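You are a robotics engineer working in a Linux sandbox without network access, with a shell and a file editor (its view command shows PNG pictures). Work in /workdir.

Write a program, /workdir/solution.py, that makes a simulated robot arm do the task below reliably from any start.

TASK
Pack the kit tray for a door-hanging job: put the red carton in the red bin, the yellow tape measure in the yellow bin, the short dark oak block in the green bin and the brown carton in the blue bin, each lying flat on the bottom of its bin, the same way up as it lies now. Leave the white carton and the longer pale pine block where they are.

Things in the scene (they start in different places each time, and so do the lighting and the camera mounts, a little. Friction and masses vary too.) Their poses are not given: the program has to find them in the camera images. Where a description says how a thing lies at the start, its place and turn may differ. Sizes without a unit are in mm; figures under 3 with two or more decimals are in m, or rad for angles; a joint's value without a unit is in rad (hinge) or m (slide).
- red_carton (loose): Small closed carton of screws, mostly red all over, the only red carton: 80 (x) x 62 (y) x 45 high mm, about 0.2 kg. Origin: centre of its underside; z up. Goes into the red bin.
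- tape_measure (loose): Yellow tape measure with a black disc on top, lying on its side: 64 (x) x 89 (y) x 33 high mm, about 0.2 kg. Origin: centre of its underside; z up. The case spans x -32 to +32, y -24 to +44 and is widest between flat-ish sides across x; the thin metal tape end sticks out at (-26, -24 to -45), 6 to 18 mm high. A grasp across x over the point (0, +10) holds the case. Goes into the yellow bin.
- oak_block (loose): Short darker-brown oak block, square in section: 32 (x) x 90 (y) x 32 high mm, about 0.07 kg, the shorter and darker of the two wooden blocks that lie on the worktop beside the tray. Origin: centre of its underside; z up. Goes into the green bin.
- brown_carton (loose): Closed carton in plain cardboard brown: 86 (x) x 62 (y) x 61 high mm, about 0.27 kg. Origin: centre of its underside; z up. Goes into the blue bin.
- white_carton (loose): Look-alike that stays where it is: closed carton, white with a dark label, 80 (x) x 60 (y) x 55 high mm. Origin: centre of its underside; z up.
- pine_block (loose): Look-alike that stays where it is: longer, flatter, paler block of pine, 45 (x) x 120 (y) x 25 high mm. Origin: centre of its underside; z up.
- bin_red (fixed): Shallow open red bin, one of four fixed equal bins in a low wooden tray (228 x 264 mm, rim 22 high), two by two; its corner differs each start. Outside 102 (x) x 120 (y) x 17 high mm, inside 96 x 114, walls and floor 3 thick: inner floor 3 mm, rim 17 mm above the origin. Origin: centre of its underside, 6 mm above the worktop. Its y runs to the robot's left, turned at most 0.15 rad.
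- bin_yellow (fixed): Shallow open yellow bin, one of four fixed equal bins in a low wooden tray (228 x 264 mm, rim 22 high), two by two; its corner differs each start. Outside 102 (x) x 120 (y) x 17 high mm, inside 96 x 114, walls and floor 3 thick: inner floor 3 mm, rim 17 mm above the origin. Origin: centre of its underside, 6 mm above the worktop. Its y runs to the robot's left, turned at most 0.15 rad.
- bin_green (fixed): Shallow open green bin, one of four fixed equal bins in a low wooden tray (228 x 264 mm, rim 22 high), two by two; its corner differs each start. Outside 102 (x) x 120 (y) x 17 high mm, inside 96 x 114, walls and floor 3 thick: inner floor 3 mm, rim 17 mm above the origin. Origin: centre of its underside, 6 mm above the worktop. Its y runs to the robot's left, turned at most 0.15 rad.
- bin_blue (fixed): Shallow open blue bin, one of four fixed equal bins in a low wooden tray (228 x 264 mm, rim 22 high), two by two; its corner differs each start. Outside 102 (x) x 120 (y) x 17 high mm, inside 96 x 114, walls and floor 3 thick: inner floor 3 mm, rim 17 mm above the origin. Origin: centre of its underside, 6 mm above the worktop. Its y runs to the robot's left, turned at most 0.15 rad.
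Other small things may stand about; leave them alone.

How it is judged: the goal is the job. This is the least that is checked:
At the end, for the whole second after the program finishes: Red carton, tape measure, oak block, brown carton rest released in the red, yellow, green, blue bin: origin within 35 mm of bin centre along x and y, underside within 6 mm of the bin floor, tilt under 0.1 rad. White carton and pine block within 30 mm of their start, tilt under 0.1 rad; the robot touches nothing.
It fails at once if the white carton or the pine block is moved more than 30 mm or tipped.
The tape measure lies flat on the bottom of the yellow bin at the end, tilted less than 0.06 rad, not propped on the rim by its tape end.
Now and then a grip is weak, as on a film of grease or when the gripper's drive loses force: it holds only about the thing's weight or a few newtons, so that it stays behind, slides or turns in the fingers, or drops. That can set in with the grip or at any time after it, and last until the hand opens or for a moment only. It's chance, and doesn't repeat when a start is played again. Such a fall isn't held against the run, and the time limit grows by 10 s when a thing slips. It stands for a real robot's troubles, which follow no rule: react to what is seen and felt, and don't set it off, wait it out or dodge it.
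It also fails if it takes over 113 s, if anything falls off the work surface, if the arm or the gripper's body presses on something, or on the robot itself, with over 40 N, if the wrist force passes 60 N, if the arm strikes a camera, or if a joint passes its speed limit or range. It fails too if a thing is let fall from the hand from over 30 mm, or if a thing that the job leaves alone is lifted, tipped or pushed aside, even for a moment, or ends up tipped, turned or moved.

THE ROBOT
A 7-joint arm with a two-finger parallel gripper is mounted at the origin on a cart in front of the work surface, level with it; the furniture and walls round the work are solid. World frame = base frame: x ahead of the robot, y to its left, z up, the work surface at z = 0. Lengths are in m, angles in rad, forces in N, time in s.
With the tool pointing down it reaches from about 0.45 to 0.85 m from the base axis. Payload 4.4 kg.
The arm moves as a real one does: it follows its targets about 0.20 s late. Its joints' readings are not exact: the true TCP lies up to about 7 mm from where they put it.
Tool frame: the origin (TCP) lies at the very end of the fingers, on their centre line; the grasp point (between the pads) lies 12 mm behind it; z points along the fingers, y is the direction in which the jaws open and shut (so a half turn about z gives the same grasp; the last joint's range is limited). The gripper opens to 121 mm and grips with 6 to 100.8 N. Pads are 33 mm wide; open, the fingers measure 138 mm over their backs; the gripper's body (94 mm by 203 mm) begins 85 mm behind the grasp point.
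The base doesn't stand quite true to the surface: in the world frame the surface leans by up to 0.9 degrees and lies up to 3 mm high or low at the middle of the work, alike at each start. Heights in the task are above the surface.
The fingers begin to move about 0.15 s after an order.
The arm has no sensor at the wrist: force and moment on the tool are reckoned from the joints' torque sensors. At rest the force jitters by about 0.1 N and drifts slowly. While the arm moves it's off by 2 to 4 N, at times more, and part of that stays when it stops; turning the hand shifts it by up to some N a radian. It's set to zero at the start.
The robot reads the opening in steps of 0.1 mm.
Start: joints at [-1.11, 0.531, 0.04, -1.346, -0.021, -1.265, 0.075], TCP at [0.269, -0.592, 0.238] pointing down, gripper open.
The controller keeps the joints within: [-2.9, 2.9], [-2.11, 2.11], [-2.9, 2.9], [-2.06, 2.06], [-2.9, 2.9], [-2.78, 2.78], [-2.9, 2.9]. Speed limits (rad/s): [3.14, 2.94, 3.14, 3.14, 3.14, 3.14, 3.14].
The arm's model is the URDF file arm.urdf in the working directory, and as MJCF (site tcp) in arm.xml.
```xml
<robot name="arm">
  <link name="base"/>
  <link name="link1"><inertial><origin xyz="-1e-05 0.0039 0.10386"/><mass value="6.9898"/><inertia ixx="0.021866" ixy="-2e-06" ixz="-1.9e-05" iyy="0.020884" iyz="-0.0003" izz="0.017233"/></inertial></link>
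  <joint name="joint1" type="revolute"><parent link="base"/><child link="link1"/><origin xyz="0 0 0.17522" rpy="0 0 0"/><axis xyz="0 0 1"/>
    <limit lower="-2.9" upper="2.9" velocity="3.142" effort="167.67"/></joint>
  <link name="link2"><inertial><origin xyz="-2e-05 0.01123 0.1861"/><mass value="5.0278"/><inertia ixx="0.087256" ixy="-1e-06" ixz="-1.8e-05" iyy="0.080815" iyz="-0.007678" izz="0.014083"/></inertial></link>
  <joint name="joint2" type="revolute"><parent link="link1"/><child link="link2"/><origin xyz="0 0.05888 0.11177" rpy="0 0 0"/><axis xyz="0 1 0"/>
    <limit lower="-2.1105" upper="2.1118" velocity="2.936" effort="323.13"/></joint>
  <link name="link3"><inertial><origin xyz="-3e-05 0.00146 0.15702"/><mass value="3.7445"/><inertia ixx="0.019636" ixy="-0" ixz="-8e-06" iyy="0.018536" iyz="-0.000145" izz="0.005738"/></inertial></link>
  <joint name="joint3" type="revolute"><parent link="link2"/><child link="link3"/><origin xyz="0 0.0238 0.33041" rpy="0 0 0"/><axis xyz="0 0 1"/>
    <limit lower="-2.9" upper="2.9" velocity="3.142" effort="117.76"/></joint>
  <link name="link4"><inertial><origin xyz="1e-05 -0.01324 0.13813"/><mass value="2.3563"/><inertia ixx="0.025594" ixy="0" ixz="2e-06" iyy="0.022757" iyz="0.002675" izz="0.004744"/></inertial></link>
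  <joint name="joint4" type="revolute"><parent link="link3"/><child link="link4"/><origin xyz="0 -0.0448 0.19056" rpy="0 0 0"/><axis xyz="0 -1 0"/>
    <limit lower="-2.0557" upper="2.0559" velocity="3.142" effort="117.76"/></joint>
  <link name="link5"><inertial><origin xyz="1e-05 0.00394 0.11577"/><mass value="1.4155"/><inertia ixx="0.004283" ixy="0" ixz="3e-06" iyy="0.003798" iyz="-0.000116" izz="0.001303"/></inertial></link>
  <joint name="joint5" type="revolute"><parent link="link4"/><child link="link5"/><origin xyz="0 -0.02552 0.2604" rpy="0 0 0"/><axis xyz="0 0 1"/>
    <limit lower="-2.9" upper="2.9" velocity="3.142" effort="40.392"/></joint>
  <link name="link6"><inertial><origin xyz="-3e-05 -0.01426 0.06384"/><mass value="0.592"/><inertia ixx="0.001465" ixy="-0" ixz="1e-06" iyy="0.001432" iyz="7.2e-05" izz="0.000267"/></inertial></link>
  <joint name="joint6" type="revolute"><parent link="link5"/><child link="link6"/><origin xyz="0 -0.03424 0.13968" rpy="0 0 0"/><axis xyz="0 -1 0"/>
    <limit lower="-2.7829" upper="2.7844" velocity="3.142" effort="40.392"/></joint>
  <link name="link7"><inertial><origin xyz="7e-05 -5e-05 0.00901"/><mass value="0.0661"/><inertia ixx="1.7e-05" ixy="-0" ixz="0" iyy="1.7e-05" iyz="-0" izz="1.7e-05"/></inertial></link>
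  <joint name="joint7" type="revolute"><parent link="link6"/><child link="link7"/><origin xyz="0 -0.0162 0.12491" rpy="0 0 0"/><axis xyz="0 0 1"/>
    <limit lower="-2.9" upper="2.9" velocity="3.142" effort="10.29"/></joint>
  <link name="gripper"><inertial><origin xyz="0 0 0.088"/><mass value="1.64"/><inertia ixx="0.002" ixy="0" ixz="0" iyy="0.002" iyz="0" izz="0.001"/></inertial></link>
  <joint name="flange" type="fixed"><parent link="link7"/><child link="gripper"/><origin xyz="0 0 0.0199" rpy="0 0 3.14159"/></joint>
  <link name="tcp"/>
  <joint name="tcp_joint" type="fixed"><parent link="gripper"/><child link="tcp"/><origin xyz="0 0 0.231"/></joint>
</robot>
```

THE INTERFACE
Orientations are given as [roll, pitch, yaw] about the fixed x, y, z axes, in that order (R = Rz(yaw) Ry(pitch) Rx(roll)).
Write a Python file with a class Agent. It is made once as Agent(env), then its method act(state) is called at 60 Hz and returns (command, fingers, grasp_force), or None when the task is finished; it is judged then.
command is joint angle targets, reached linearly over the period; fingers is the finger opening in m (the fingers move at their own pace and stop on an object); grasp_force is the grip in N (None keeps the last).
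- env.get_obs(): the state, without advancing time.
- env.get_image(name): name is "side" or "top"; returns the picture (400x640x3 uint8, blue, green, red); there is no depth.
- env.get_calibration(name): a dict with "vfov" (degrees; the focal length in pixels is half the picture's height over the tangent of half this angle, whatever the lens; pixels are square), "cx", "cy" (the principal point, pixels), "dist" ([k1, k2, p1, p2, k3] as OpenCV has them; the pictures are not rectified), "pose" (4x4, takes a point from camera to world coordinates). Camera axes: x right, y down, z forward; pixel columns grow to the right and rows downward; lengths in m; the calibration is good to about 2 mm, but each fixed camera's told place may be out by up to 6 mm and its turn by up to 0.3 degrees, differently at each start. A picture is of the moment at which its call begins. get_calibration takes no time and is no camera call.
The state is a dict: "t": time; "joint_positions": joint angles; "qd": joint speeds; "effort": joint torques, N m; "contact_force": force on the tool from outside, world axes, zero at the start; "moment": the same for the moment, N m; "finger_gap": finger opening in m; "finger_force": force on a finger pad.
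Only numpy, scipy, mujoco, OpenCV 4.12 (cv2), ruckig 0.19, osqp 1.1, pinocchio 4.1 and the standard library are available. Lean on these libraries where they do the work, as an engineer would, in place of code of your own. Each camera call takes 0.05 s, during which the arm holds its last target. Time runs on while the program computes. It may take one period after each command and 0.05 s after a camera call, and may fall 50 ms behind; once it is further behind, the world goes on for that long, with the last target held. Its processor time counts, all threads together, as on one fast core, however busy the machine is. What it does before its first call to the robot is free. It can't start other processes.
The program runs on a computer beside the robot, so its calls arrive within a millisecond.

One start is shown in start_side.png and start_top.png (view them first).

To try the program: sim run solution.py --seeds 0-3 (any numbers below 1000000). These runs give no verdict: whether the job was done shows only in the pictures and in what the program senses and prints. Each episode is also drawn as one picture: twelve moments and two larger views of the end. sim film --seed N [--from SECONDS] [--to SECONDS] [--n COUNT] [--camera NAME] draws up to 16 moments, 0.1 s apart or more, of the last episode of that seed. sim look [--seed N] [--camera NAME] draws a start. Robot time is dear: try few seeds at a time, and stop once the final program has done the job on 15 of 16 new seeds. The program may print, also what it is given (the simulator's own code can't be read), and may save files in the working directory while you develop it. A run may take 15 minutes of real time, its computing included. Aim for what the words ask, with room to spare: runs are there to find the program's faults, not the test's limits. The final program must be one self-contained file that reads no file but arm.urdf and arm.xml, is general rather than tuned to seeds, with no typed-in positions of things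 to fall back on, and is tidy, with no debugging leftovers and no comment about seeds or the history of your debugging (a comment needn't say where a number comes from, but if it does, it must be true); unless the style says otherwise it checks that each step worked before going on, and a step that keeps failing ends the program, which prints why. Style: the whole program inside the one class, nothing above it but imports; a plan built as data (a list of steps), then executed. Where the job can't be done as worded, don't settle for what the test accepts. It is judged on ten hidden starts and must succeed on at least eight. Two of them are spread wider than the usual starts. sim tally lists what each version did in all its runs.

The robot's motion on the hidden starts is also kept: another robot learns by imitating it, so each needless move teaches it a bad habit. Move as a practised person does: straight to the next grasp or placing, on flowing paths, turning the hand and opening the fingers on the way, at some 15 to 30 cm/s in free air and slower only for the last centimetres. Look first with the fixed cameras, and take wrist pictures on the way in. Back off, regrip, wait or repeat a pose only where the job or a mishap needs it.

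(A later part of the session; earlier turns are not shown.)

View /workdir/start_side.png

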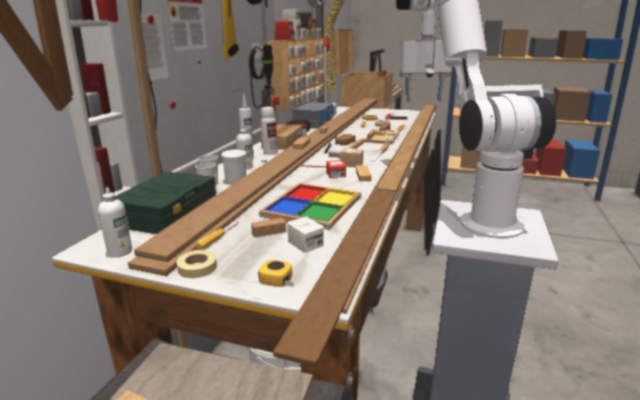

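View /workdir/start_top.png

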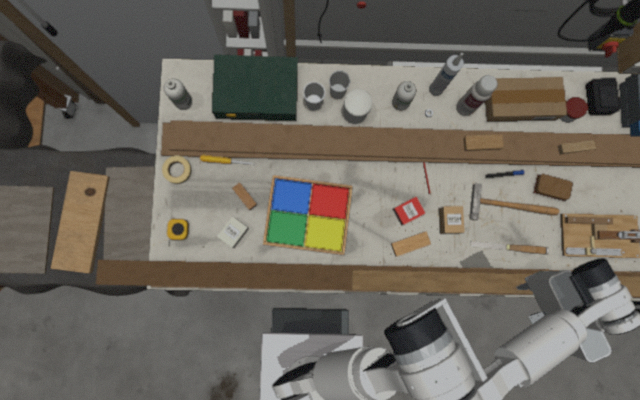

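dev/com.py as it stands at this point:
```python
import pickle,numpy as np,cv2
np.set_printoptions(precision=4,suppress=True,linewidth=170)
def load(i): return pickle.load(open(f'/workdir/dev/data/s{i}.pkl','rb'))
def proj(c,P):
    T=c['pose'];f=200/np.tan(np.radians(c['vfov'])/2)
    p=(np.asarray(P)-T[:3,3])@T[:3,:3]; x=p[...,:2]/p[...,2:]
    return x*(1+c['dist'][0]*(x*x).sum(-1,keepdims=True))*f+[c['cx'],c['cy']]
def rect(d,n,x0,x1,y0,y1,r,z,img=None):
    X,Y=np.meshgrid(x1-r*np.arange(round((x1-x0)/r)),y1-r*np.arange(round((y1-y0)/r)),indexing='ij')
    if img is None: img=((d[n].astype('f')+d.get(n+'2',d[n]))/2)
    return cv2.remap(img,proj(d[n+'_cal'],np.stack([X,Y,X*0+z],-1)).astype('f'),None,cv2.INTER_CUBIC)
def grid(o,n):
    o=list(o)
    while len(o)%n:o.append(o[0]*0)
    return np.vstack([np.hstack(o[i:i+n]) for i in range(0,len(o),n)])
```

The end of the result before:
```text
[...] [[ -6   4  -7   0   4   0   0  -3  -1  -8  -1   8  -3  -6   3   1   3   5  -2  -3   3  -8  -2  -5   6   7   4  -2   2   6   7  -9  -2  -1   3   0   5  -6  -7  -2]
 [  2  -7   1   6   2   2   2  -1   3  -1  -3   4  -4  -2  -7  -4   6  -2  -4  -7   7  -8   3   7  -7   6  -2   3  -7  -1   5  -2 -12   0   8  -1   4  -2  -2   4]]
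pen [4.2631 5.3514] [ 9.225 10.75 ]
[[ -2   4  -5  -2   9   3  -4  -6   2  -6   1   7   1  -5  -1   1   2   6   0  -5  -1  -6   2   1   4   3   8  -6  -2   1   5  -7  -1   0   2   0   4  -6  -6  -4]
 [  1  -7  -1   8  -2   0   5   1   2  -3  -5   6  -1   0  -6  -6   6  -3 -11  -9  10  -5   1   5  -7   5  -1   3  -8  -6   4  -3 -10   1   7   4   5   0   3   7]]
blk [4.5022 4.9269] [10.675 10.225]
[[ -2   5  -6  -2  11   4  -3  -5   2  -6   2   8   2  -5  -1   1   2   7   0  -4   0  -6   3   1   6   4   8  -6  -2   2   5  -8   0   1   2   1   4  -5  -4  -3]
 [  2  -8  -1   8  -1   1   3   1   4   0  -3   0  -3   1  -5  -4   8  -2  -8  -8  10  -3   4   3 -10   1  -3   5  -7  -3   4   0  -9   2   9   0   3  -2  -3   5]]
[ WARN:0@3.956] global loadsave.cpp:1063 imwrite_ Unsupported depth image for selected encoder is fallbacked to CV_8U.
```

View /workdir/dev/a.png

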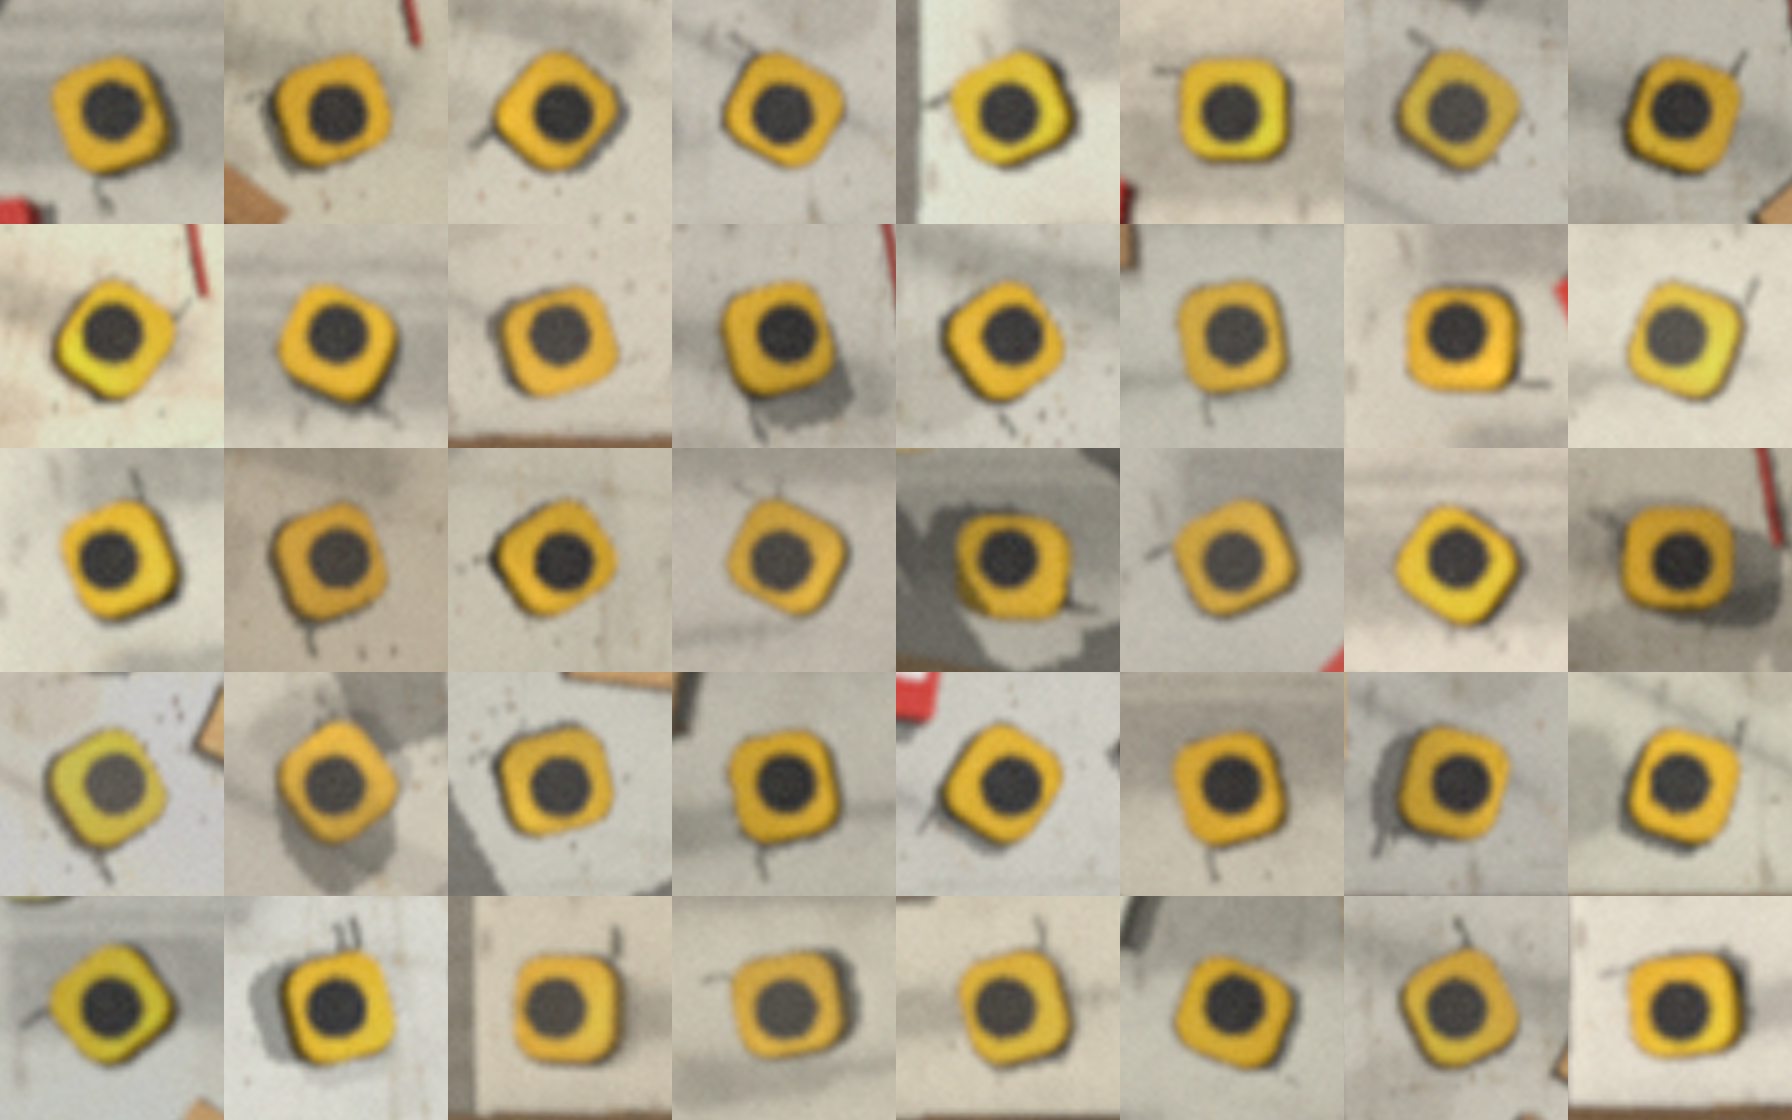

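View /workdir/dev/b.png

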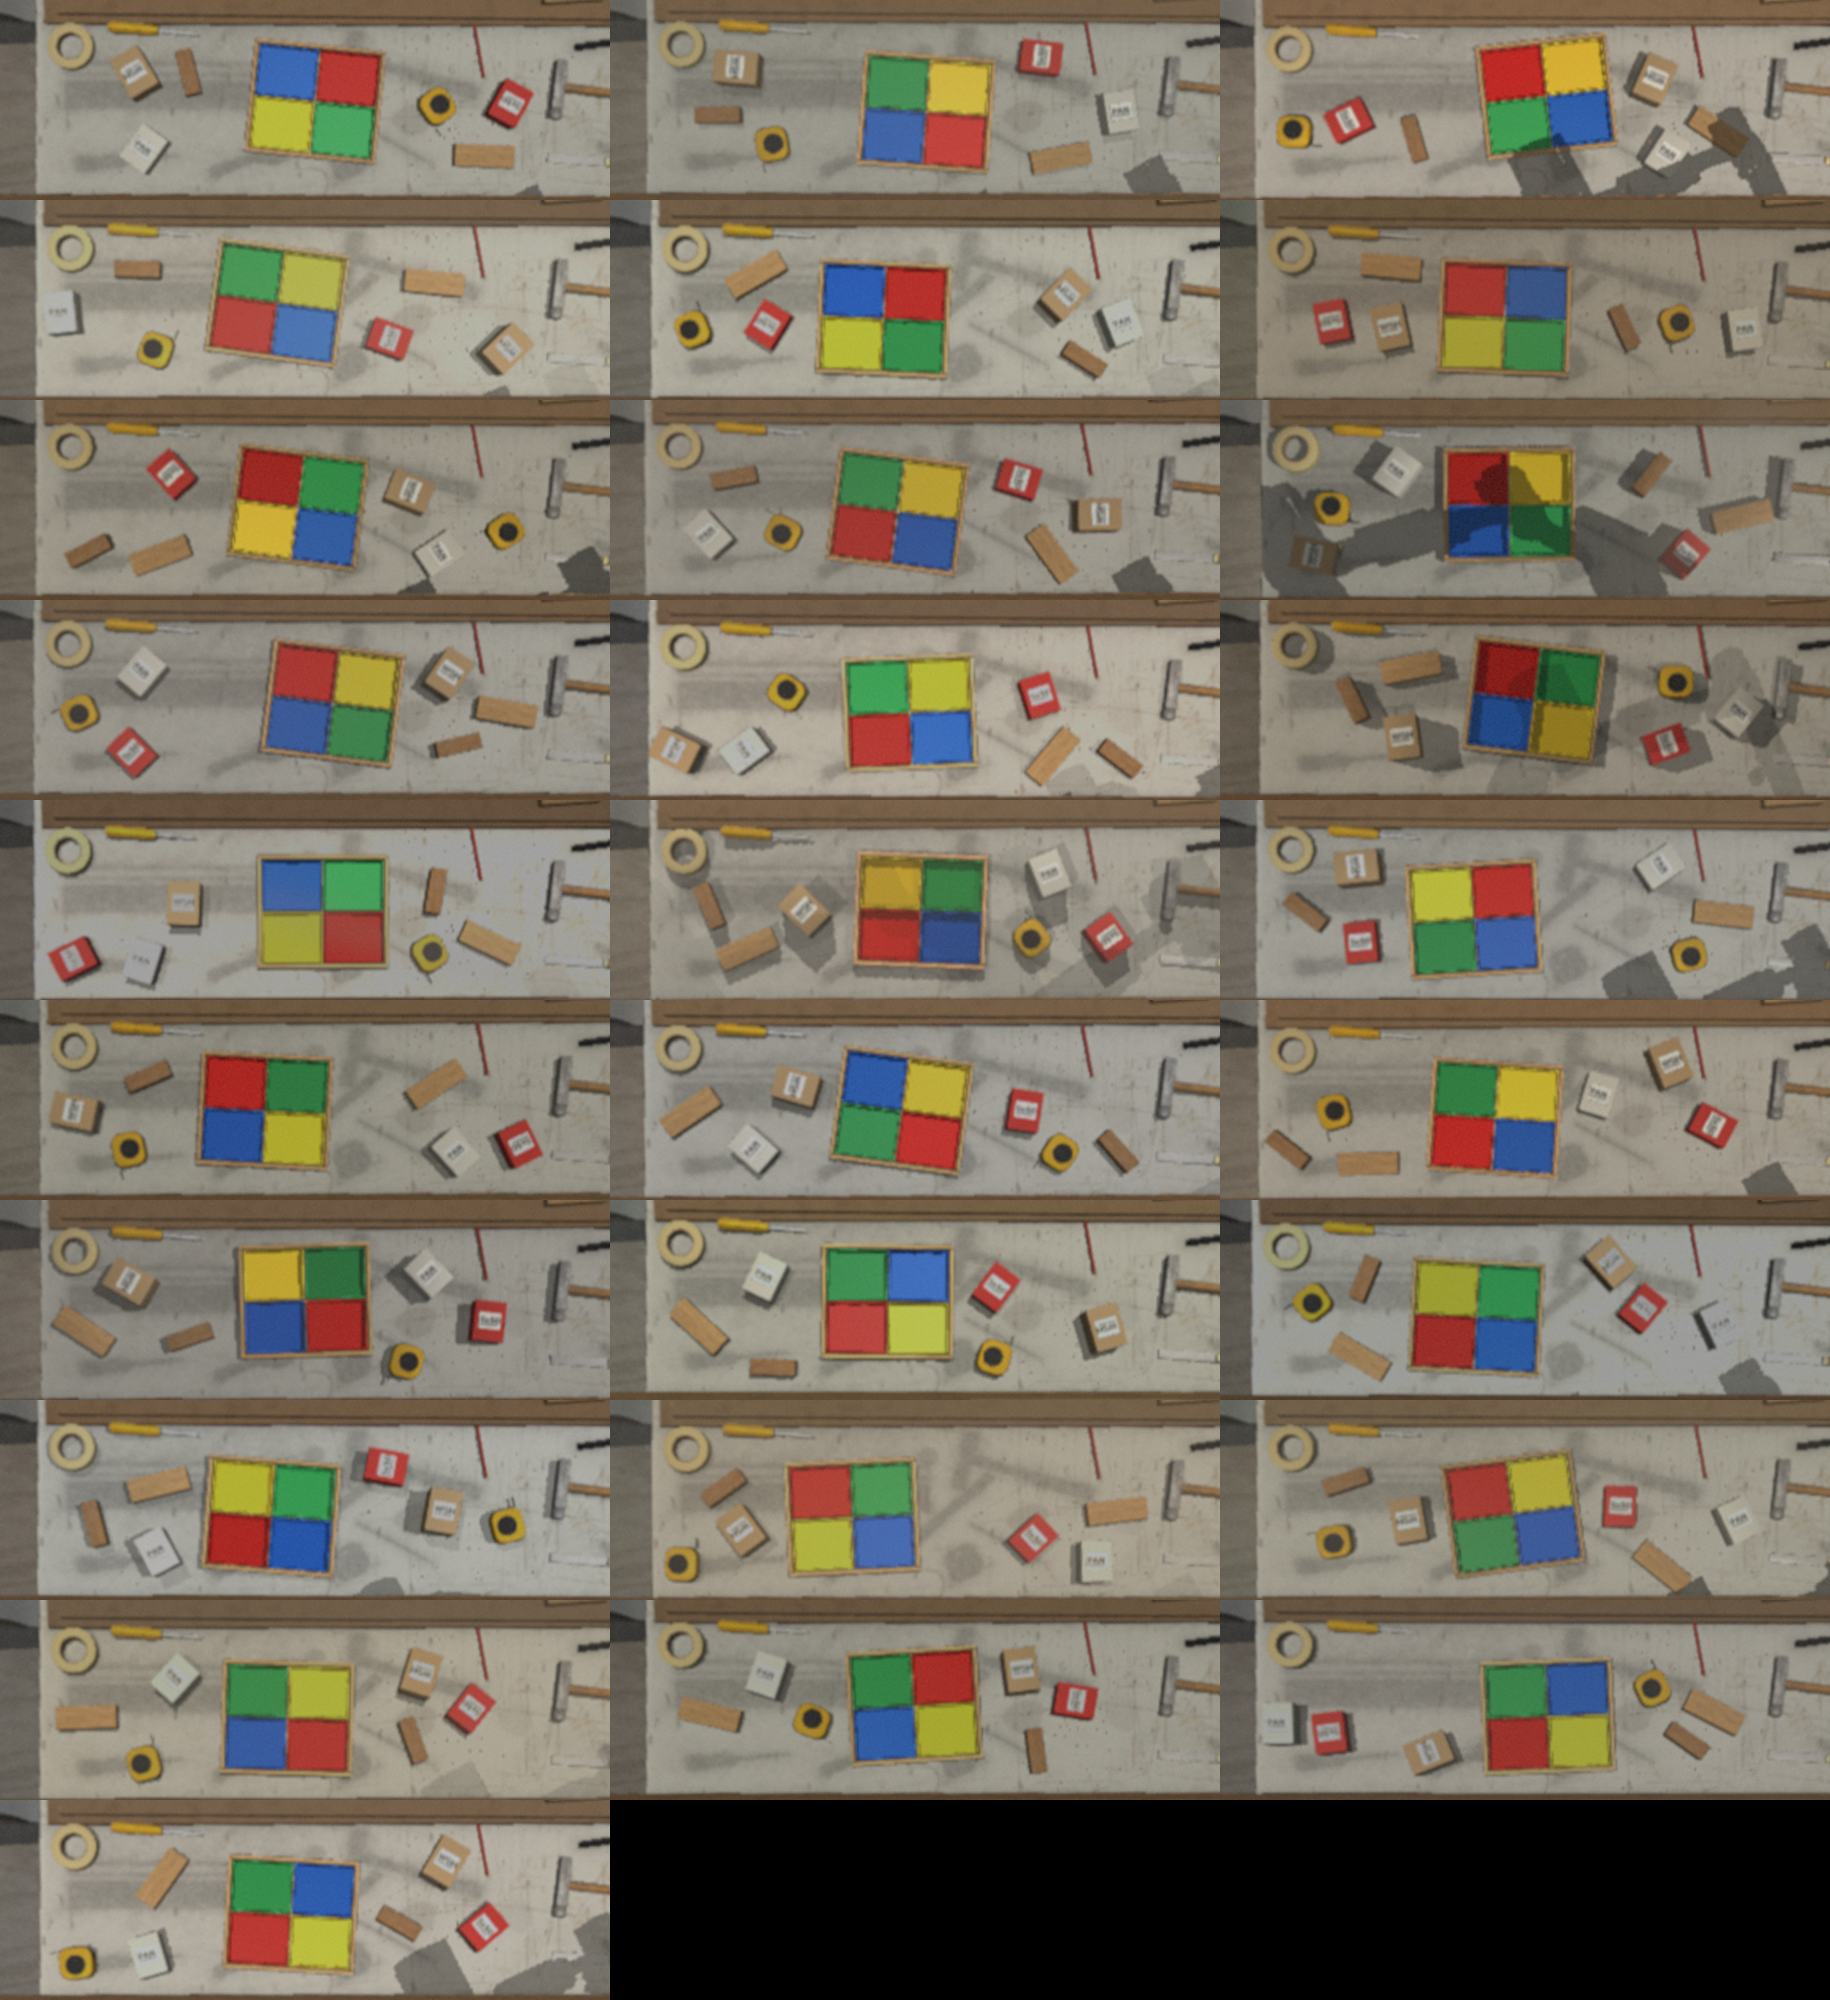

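```bash
cd /workdir; cat > dev/probe.py <<'E'
import numpy as np, pickle, pinocchio as pin
class Agent:
    def __init__(s, env):
        s.env=env; s.m=pin.buildModelFromUrdf('arm.urdf'); s.d=s.m.createData(); s.f=s.m.getFrameId('tcp')
        s.g=s.run(); s.log=[]; s.im=[]; s.w=.121
    def fk(s,q):
        pin.framesForwardKinematics(s.m,s.d,q); T=s.d.oMf[s.f]; return T.translation.copy(),T.rotation.copy()
    def ik(s,p,yaw):
        R=pin.rpy.rpyToMatrix(np.pi,0,yaw); q=s.q.copy()
        for _ in range(3):
            a,b=s.fk(q); J=pin.computeFrameJacobian(s.m,s.d,q,s.f,pin.LOCAL_WORLD_ALIGNED)
            q+=np.linalg.solve(np.vstack([J,np.eye(7)[2]]),np.r_[p-a,pin.log3(R@b.T),0])
        s.q=q; s.p=np.array(p); s.yaw=yaw
    def go(s,p,yaw,T):
        p0,y0=s.p,s.yaw
        for u in np.linspace(0,1,int(T*60)):
            u=u**3*(10-15*u+6*u*u); s.ik(p0+u*(np.array(p)-p0),y0+u*(yaw-y0)); yield
    def wait(s,T):
        for _ in range(int(T*60)): yield
    def snap(s):
        d={'st':s.st}
        for n in ('top','side'): d[n]=s.env.get_image(n); d[n+'_cal']=s.env.get_calibration(n)
        s.im.append(d)
    def run(s):
        s.q=s.st['joint_positions'].copy(); s.p,R=s.fk(s.q); s.yaw=np.arctan2(R[1,0],R[0,0]); print(s.p,R,s.yaw)
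        y0=s.yaw
        for (x,y),dy,w in zip([(.66,-.22),(.58,.21),(.575,.45)],[1.185,1.185+1.57,1.185+.8],[.08,.06,.01]):
            s.w=w
            yield from s.go([x,y,.1],y0+dy,2.5)
            yield from s.go([x,y,.02],y0+dy,.8)
            yield from s.wait(.6); s.snap()
            f0=s.st['contact_force'][2]
            for i in range(200):
                s.ik(s.p-[0,0,.015/60],s.yaw); yield
                if s.st['contact_force'][2]-f0>6: break
            print(s.fk(s.st['joint_positions'])[0],s.p)
            yield from s.go(s.fk(s.st['joint_positions'])[0],s.yaw,.1)
            yield from s.wait(.5)
            yield from s.go([x,y,.1],s.yaw,.8)
        pickle.dump((s.log,s.im),open('/workdir/dev/probe.pkl','wb'))
    def act(s, st):
        s.st=st
        try: next(s.g)
        except StopIteration: return None
        s.log.append(np.r_[st['t'],s.p,s.fk(st['joint_positions'])[0],st['contact_force'],st['moment'],st['finger_gap'],s.w])
        return s.q,s.w,30
E
sim run dev/probe.py --seeds 0; cd dev; python -c "import matplotlib"; cat > v3.py <<'E'
from com import *
L,I=pickle.load(open('probe.pkl','rb'));L=np.array(L)
cv2.imwrite('a.png',grid([cv2.resize(d[n][40:340,120:520],None,fx=2,fy=2,interpolation=cv2.INTER_CUBIC) for d in I for n in('top','side')],2))
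print(L[:420:6].round(4).tolist().__repr__().replace('],','\n'))
E
python v3.py
```

View /workdir/dev/a.png

```text
seed 0: ran (22.27 s)
  peaks (forces smoothed over 0.04 s; joint_speed as a share of its limit): {'wrist_N': 24.31, 'joint_speed': 0.25}
  printed:
    [ 0.26902426 -0.59133394  0.23821284] [[ 4.14063654e-01 -9.10247909e-01 -1.87131012e-04]
     [-9.10247631e-01 -4.14063677e-01  7.22131222e-04]
     [-7.34802589e-04 -1.28672732e-04 -9.99999722e-01]] -1.1438823129368296
    [ 0.6600366  -0.21991895 -0.00442827] [ 0.66    -0.22    -0.00725]
    [ 5.80044427e-01  2.10009056e-01 -3.02600053e-04] [ 0.58     0.21    -0.00325]
    [0.57496617 0.45005565 0.00189101] [ 0.575  0.45  -0.001]
seed 0 drawn, picture: /workdir/pics/film_41_0.png
1 run
[[0.0, 0.269, -0.5913, 0.2382, 0.269, -0.5913, 0.2382, 0.0, 0.0, 0.0, -0.0026, -0.0017, -0.0039, 0.1211, 0.08
 [0.1, 0.2693, -0.5911, 0.2381, 0.269, -0.5913, 0.2383, 0.025, -0.1364, 0.058, 0.0048, -0.0095, -0.007, 0.1211, 0.08
 [0.2, 0.2708, -0.5896, 0.2376, 0.269, -0.5913, 0.2384, -0.4515, -0.1033, -0.1431, -0.0122, 0.0539, -0.0054, 0.1175, 0.08
 [0.3, 0.2747, -0.5859, 0.2362, 0.2692, -0.5909, 0.2381, -0.9838, -1.272, 0.3011, -0.2074, 0.1048, -0.0439, 0.1032, 0.08
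 [0.4, 0.2817, -0.5793, 0.2337, 0.2711, -0.5891, 0.2373, -1.3854, -1.7899, 0.8346, -0.2975, 0.1857, -0.0624, 0.087, 0.08
 [0.5, 0.2921, -0.5694, 0.2301, 0.2754, -0.5851, 0.2357, -2.0066, -1.9805, -0.3953, -0.2962, 0.328, -0.0625, 0.0808, 0.08
 [0.6, 0.3061, -0.5561, 0.2251, 0.2826, -0.5783, 0.2332, -2.0765, -1.7254, -0.4819, -0.2364, 0.3379, -0.0413, 0.0801, 0.08
 [0.7, 0.3237, -0.5394, 0.2189, 0.2933, -0.5684, 0.2295, -3.0227, -1.258, -0.243, -0.1677, 0.4679, -0.0052, 0.08, 0.08
 [0.8, 0.3447, -0.5194, 0.2115, 0.3075, -0.5552, 0.2247, -2.6276, -0.7189, 0.3206, -0.1009, 0.3761, 0.0167, 0.08, 0.08
 [0.9, 0.3686, -0.4967, 0.203, 0.3251, -0.5388, 0.2186, -2.4923, -0.8664, -0.2664, -0.1053, 0.4015, 0.006, 0.08, 0.08
 [1.0, 0.395, -0.4717, 0.1937, 0.3458, -0.5194, 0.2115, -2.9591, -0.9407, -0.289, -0.129, 0.4937, 0.0269, 0.08, 0.08
 [1.1, 0.4231, -0.445, 0.1838, 0.3695, -0.4972, 0.2033, -3.1409, -1.1399, -0.2443, -0.177, 0.514, 0.0269, 0.08, 0.08
 [1.2, 0.4522, -0.4173, 0.1735, 0.3957, -0.4727, 0.1948, -2.5922, -0.5029, -0.3803, -0.1064, 0.4554, 0.0379, 0.08, 0.08
 [1.3, 0.4817, -0.3893, 0.163, 0.4235, -0.4465, 0.1856, -4.4016, -1.0792, 0.4959, -0.1321, 0.7044, 0.0788, 0.08, 0.08
 [1.4, 0.5107, -0.3618, 0.1528, 0.4523, -0.4192, 0.1755, -3.7325, 0.4232, -0.6122, 0.0381, 0.6624, 0.1261, 0.08, 0.08
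 [1.5, 0.5386, -0.3353, 0.1429, 0.4813, -0.3915, 0.1652, -3.9596, -0.0167, 0.0563, -0.0129, 0.6839, 0.1265, 0.08, 0.08
 [1.6, 0.5646, -0.3106, 0.1337, 0.5092, -0.3636, 0.1545, -3.8963, 0.0571, -1.0993, -0.0708, 0.6771, 0.1329, 0.08, 0.08
 [1.7, 0.588, -0.2884, 0.1254, 0.5366, -0.3372, 0.1447, -5.2054, -1.7877, -0.0854, -0.2929, 0.9218, 0.1622, 0.08, 0.08
 [1.8, 0.6085, -0.2689, 0.1182, 0.5623, -0.3125, 0.1355, -4.2627, -2.1295, -0.3696, -0.406, 0.7475, 0.126, 0.08, 0.08
 [1.9, 0.6255, -0.2528, 0.1122, 0.5854, -0.29, 0.1271, -4.1747, -1.9352, -0.3531, -0.3832, 0.7697, 0.1452, 0.08, 0.08
 [2.0, 0.6389, -0.24, 0.1074, 0.6058, -0.2703, 0.1197, -5.2897, -1.1625, -1.3182, -0.2494, 0.9688, 0.2311, 0.08, 0.08
 [2.1, 0.6487, -0.2307, 0.104, 0.6233, -0.2539, 0.1135, -5.3974, -1.7271, -0.9932, -0.3574, 0.9838, 0.2476, 0.08, 0.08
 [2.2, 0.6551, -0.2246, 0.1017, 0.6366, -0.2411, 0.1086, -5.5615, -0.8931, -0.247, -0.1619, 0.9466, 0.2574, 0.08, 0.08
 [2.3, 0.6586, -0.2213, 0.1005, 0.6465, -0.232, 0.1049, -6.0384, -0.8004, -0.2201, -0.1822, 1.0527, 0.2908, 0.08, 0.08
 [2.4, 0.6599, -0.2201, 0.1, 0.653, -0.2262, 0.1024, -5.6187, -1.7356, -1.3229, -0.3786, 0.9905, 0.2651, 0.08, 0.08
 [2.5, 0.66, -0.22, 0.1, 0.6568, -0.223, 0.1011, -5.3085, -2.466, -1.0954, -0.46, 0.9176, 0.2259, 0.08, 0.08
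 [2.6, 0.66, -0.22, 0.0986, 0.6586, -0.2216, 0.1006, -5.1123, -2.4423, -0.5118, -0.4425, 0.8715, 0.2185, 0.08, 0.08
 [2.7, 0.66, -0.22, 0.0913, 0.6592, -0.221, 0.1002, -4.9629, -2.57, -0.1896, -0.4623, 0.8725, 0.2284, 0.08, 0.08
 [2.8, 0.66, -0.22, 0.0769, 0.6602, -0.221, 0.098, -4.8286, -2.2708, 1.2207, -0.3316, 0.8635, 0.2248, 0.08, 0.08
 [2.9, 0.66, -0.22, 0.0584, 0.6609, -0.221, 0.09, -3.9053, -1.7663, 2.1409, -0.1997, 0.676, 0.1816, 0.08, 0.08
 [3.0, 0.66, -0.22, 0.0403, 0.6606, -0.2206, 0.0757, -4.1902, -1.5488, 1.197, -0.1539, 0.6994, 0.1933, 0.08, 0.08
 [3.1, 0.66, -0.22, 0.027, 0.66, -0.2203, 0.0581, -3.9336, -1.2954, 0.8104, -0.1828, 0.672, 0.1656, 0.08, 0.08
 [3.2, 0.66, -0.22, 0.0208, 0.6595, -0.22, 0.0413, -4.8948, -1.8614, 0.3536, -0.2183, 0.799, 0.1966, 0.08, 0.08
 [3.3, 0.66, -0.22, 0.02, 0.6591, -0.2199, 0.029, -5.0566, -1.2594, -0.163, -0.145, 0.8393, 0.2159, 0.08, 0.08
 [3.4, 0.66, -0.22, 0.02, 0.6593, -0.2198, 0.023, -5.5321, -1.569, 0.6409, -0.1686, 0.9083, 0.2343, 0.08, 0.08
 [3.5, 0.66, -0.22, 0.02, 0.6599, -0.22, 0.0214, -6.0563, -0.892, 1.2848, -0.0825, 1.0286, 0.2718, 0.08, 0.08
 [3.6, 0.66, -0.22, 0.02, 0.6604, -0.2201, 0.0212, -6.392, -0.9048, 0.9982, -0.0809, 1.0613, 0.2867, 0.08, 0.08
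 [3.7, 0.66, -0.22, 0.02, 0.6604, -0.2201, 0.021, -6.266, -0.9315, 0.8447, -0.0954, 1.0389, 0.2866, 0.08, 0.08
 [3.8, 0.66, -0.22, 0.02, 0.6603, -0.2201, 0.0206, -6.0768, -1.1621, 0.7878, -0.1363, 1.0157, 0.272, 0.08, 0.08
 [3.9, 0.66, -0.22, 0.0198, 0.6602, -0.22, 0.0204, -5.8964, -1.4804, 0.8158, -0.149, 0.9908, 0.2603, 0.08, 0.08
 [4.1, 0.66, -0.22, 0.0183, 0.6601, -0.22, 0.0201, -6.0596, -1.1528, 1.1068, -0.1075, 1.0085, 0.2747, 0.08, 0.08
 [4.2, 0.66, -0.22, 0.0168, 0.6601, -0.22, 0.0195, -5.8243, -0.775, 1.2592, -0.0609, 0.9626, 0.2709, 0.08, 0.08
 [4.3, 0.66, -0.22, 0.0152, 0.6601, -0.22, 0.0182, -4.9041, -1.1575, 0.7272, -0.1432, 0.8123, 0.2173, 0.08, 0.08
 [4.4, 0.66, -0.22, 0.0137, 0.66, -0.2199, 0.0167, -5.6294, -1.4082, 0.24, -0.2193, 0.9156, 0.2398, 0.08, 0.08
 [4.5, 0.66, -0.22, 0.0122, 0.66, -0.2199, 0.0152, -4.8521, -1.5964, 0.882, -0.222, 0.8214, 0.2056, 0.08, 0.08
 [4.6, 0.66, -0.22, 0.0107, 0.66, -0.22, 0.0137, -4.9548, -1.501, 0.9992, -0.2097, 0.8363, 0.2074, 0.08, 0.08
 [4.7, 0.66, -0.22, 0.0092, 0.66, -0.22, 0.0123, -5.3872, -1.2408, 1.2384, -0.1494, 0.8872, 0.2308, 0.08, 0.08
 [4.8, 0.66, -0.22, 0.0077, 0.66, -0.2199, 0.0108, -5.2612, -1.4228, 0.7563, -0.1876, 0.8993, 0.2415, 0.08, 0.08
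 [4.9, 0.66, -0.22, 0.0062, 0.66, -0.2199, 0.0093, -5.142, -1.4286, 0.7564, -0.1958, 0.8676, 0.2275, 0.08, 0.08
 [5.0, 0.66, -0.22, 0.0047, 0.66, -0.22, 0.0078, -5.53, -1.4751, 0.5033, -0.2037, 0.919, 0.2414, 0.08, 0.08
 [5.1, 0.66, -0.22, 0.0032, 0.66, -0.22, 0.0063, -5.2925, -1.6861, 0.8599, -0.212, 0.8915, 0.2355, 0.08, 0.08
 [5.2, 0.66, -0.22, 0.0017, 0.66, -0.22, 0.0048, -5.7349, -2.069, 1.1308, -0.2822, 0.9326, 0.234, 0.08, 0.08
 [5.3, 0.66, -0.22, 0.0002, 0.66, -0.2199, 0.0033, -4.9555, -1.6944, 1.0246, -0.2348, 0.8406, 0.2113, 0.08, 0.08
 [5.4, 0.66, -0.22, -0.0013, 0.66, -0.2199, 0.0018, -5.1042, -1.511, 0.9405, -0.2116, 0.8267, 0.2105, 0.08, 0.08
 [5.5, 0.66, -0.22, -0.0028, 0.66, -0.2199, 0.0003, -5.0194, -1.9233, 0.8387, -0.2474, 0.799, 0.2074, 0.08, 0.08
 [5.6, 0.66, -0.22, -0.0043, 0.66, -0.22, -0.0012, -5.1728, -1.9, 1.0031, -0.2045, 0.8369, 0.2186, 0.08, 0.08
 [5.7, 0.66, -0.22, -0.0058, 0.66, -0.2199, -0.0027, -4.982, -2.0777, 0.6074, -0.3203, 0.809, 0.2011, 0.08, 0.08
 [5.8, 0.66, -0.22, -0.0073, 0.66, -0.2199, -0.0042, -4.8515, -1.5496, 0.8414, -0.2101, 0.7936, 0.2128, 0.08, 0.08
 [5.9, 0.66, -0.2199, -0.0044, 0.66, -0.22, -0.0045, -7.6877, -0.2292, 20.3458, 1.0004, 1.4608, 0.3323, 0.08, 0.08
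 [6.0, 0.66, -0.2199, -0.0044, 0.66, -0.2199, -0.0045, -7.4723, -0.2514, 18.6189, 0.9204, 1.469, 0.3417, 0.08, 0.08
 [6.1, 0.66, -0.2199, -0.0044, 0.6601, -0.2199, -0.0045, -7.3955, -0.2074, 13.5706, 0.6458, 1.3968, 0.3279, 0.08, 0.08
 [6.2, 0.66, -0.2199, -0.0044, 0.6601, -0.22, -0.0044, -7.2549, -0.3671, 12.4162, 0.5903, 1.3545, 0.3278, 0.08, 0.08
 [6.3, 0.66, -0.2199, -0.0044, 0.6601, -0.22, -0.0044, -7.3253, -0.4369, 12.0502, 0.5807, 1.3712, 0.3178, 0.08, 0.08
 [6.4, 0.66, -0.2199, -0.0044, 0.66, -0.22, -0.0044, -7.3114, -0.5387, 11.8975, 0.5667, 1.366, 0.3262, 0.08, 0.08
 [6.5, 0.66, -0.2199, -0.0034, 0.66, -0.22, -0.0044, -7.145, -0.2825, 11.9212, 0.5717, 1.3582, 0.3341, 0.08, 0.08
 [6.6, 0.66, -0.2199, 0.0047, 0.66, -0.2199, -0.0044, -5.7354, -1.0587, 5.5512, 0.138, 1.0227, 0.2481, 0.08, 0.08
 [6.7, 0.66, -0.2199, 0.0221, 0.6591, -0.2198, -0.0028, -3.9309, -0.6426, -2.2477, -0.1168, 0.6647, 0.1769, 0.08, 0.08
 [6.8, 0.66, -0.22, 0.0457, 0.6582, -0.2197, 0.0059, -5.9856, -0.9545, -3.9971, -0.2584, 1.0185, 0.2525, 0.08, 0.08
 [6.9, 0.66, -0.22, 0.0699, 0.6591, -0.22, 0.0234, -4.9, -1.5132, -0.9144, -0.2225, 0.7895, 0.2067, 0.08, 0.08
 [7.0, 0.66, -0.22, 0.0886, 0.6601, -0.2204, 0.0459, -5.1759, -1.3237, -2.9641, -0.3811, 0.9077, 0.2336, 0.08, 0.08]]
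Traceback (most recent call last):
  File "<string>", line 1, in <module>
    import matplotlib
ModuleNotFoundError: No module named 'matplotlib'
```

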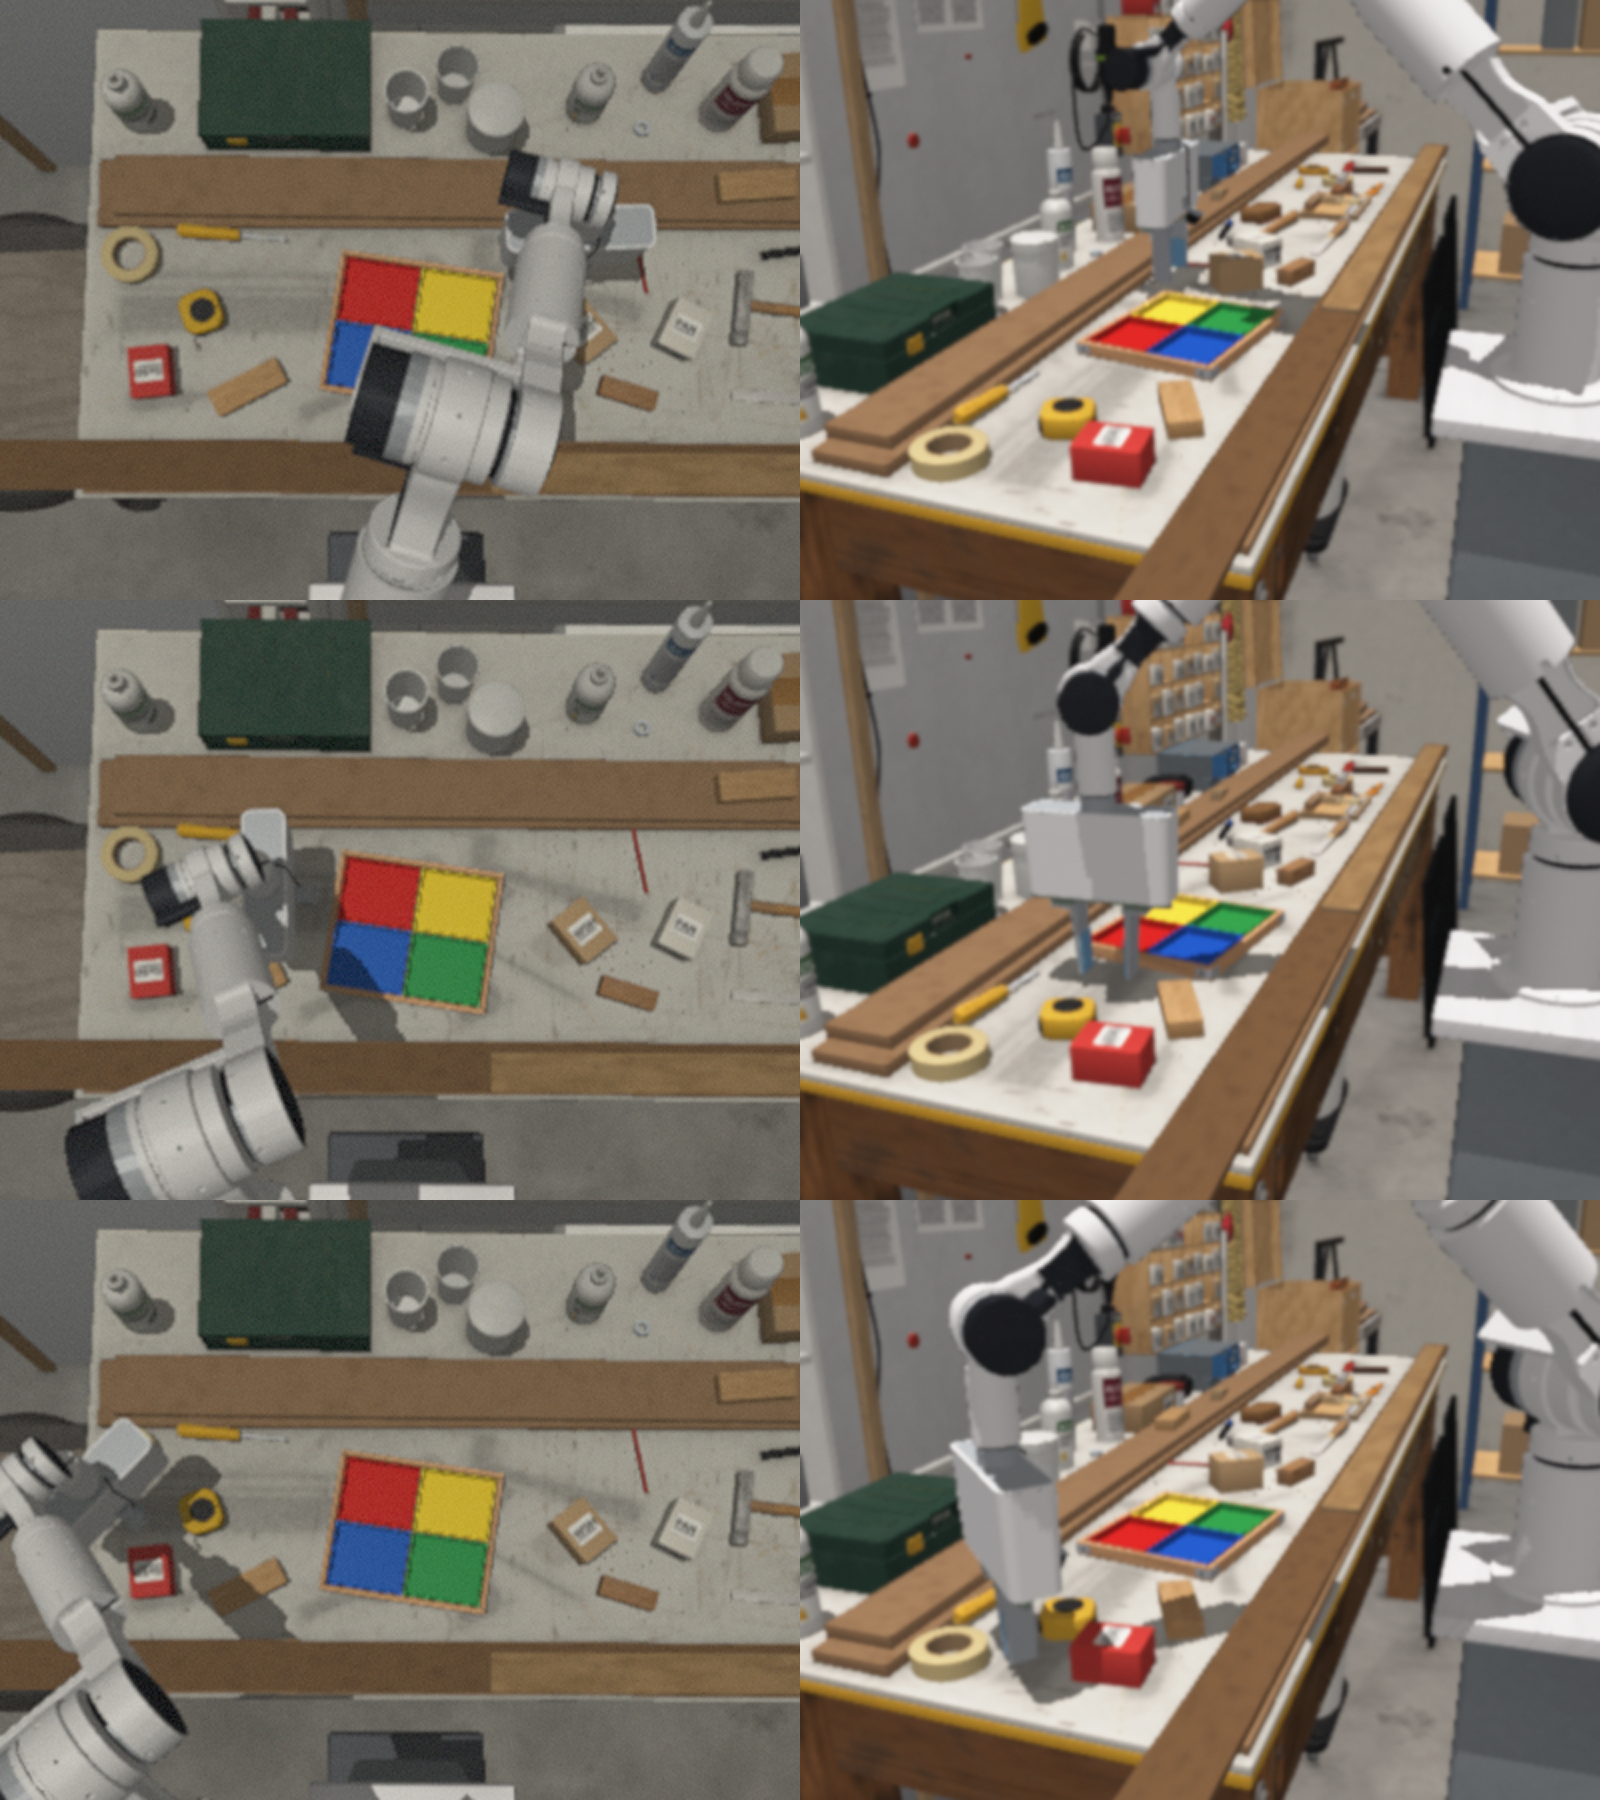

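```bash
cd /workdir/dev; cat > v4.py <<'E'
from com import *
o=[];H=np.zeros((400,720),'f')
for i in range(40):
    d=load(i);r=rect(d,'top',.4,.7,-.5,.52,.002,.04)
    w=np.median(r.reshape(-1,3)[np.argsort((r.min(2)/r.max(2)).ravel())[-r.size//6:]],0)
    h=cv2.cvtColor(r/w,cv2.COLOR_BGR2HSV)
    np.add.at(H,((h[...,1].clip(0,1)*399).astype(int),((h[...,0]+60)%360*2).astype(int)%720),1)
    if i in(4,6,8,14,17,20,24,26): o+= [r/w*170,np.dstack([h[...,1]*300]*3)]
H=cv2.applyColorMap((np.log1p(H)/np.log(800)*255).clip(0,255).astype('u1'),cv2.COLORMAP_JET)
for a in range(0,720,20): H[::8,a]=255
H[:,120]=255
for a in range(0,400,40): H[a,::8]=255
cv2.imwrite('a.png',cv2.resize(H,None,fx=2,fy=2));cv2.imwrite('b.png',grid(o,4).clip(0,255).astype('u1'))
E
python v4.py
```

View /workdir/dev/a.png

View /workdir/dev/b.png

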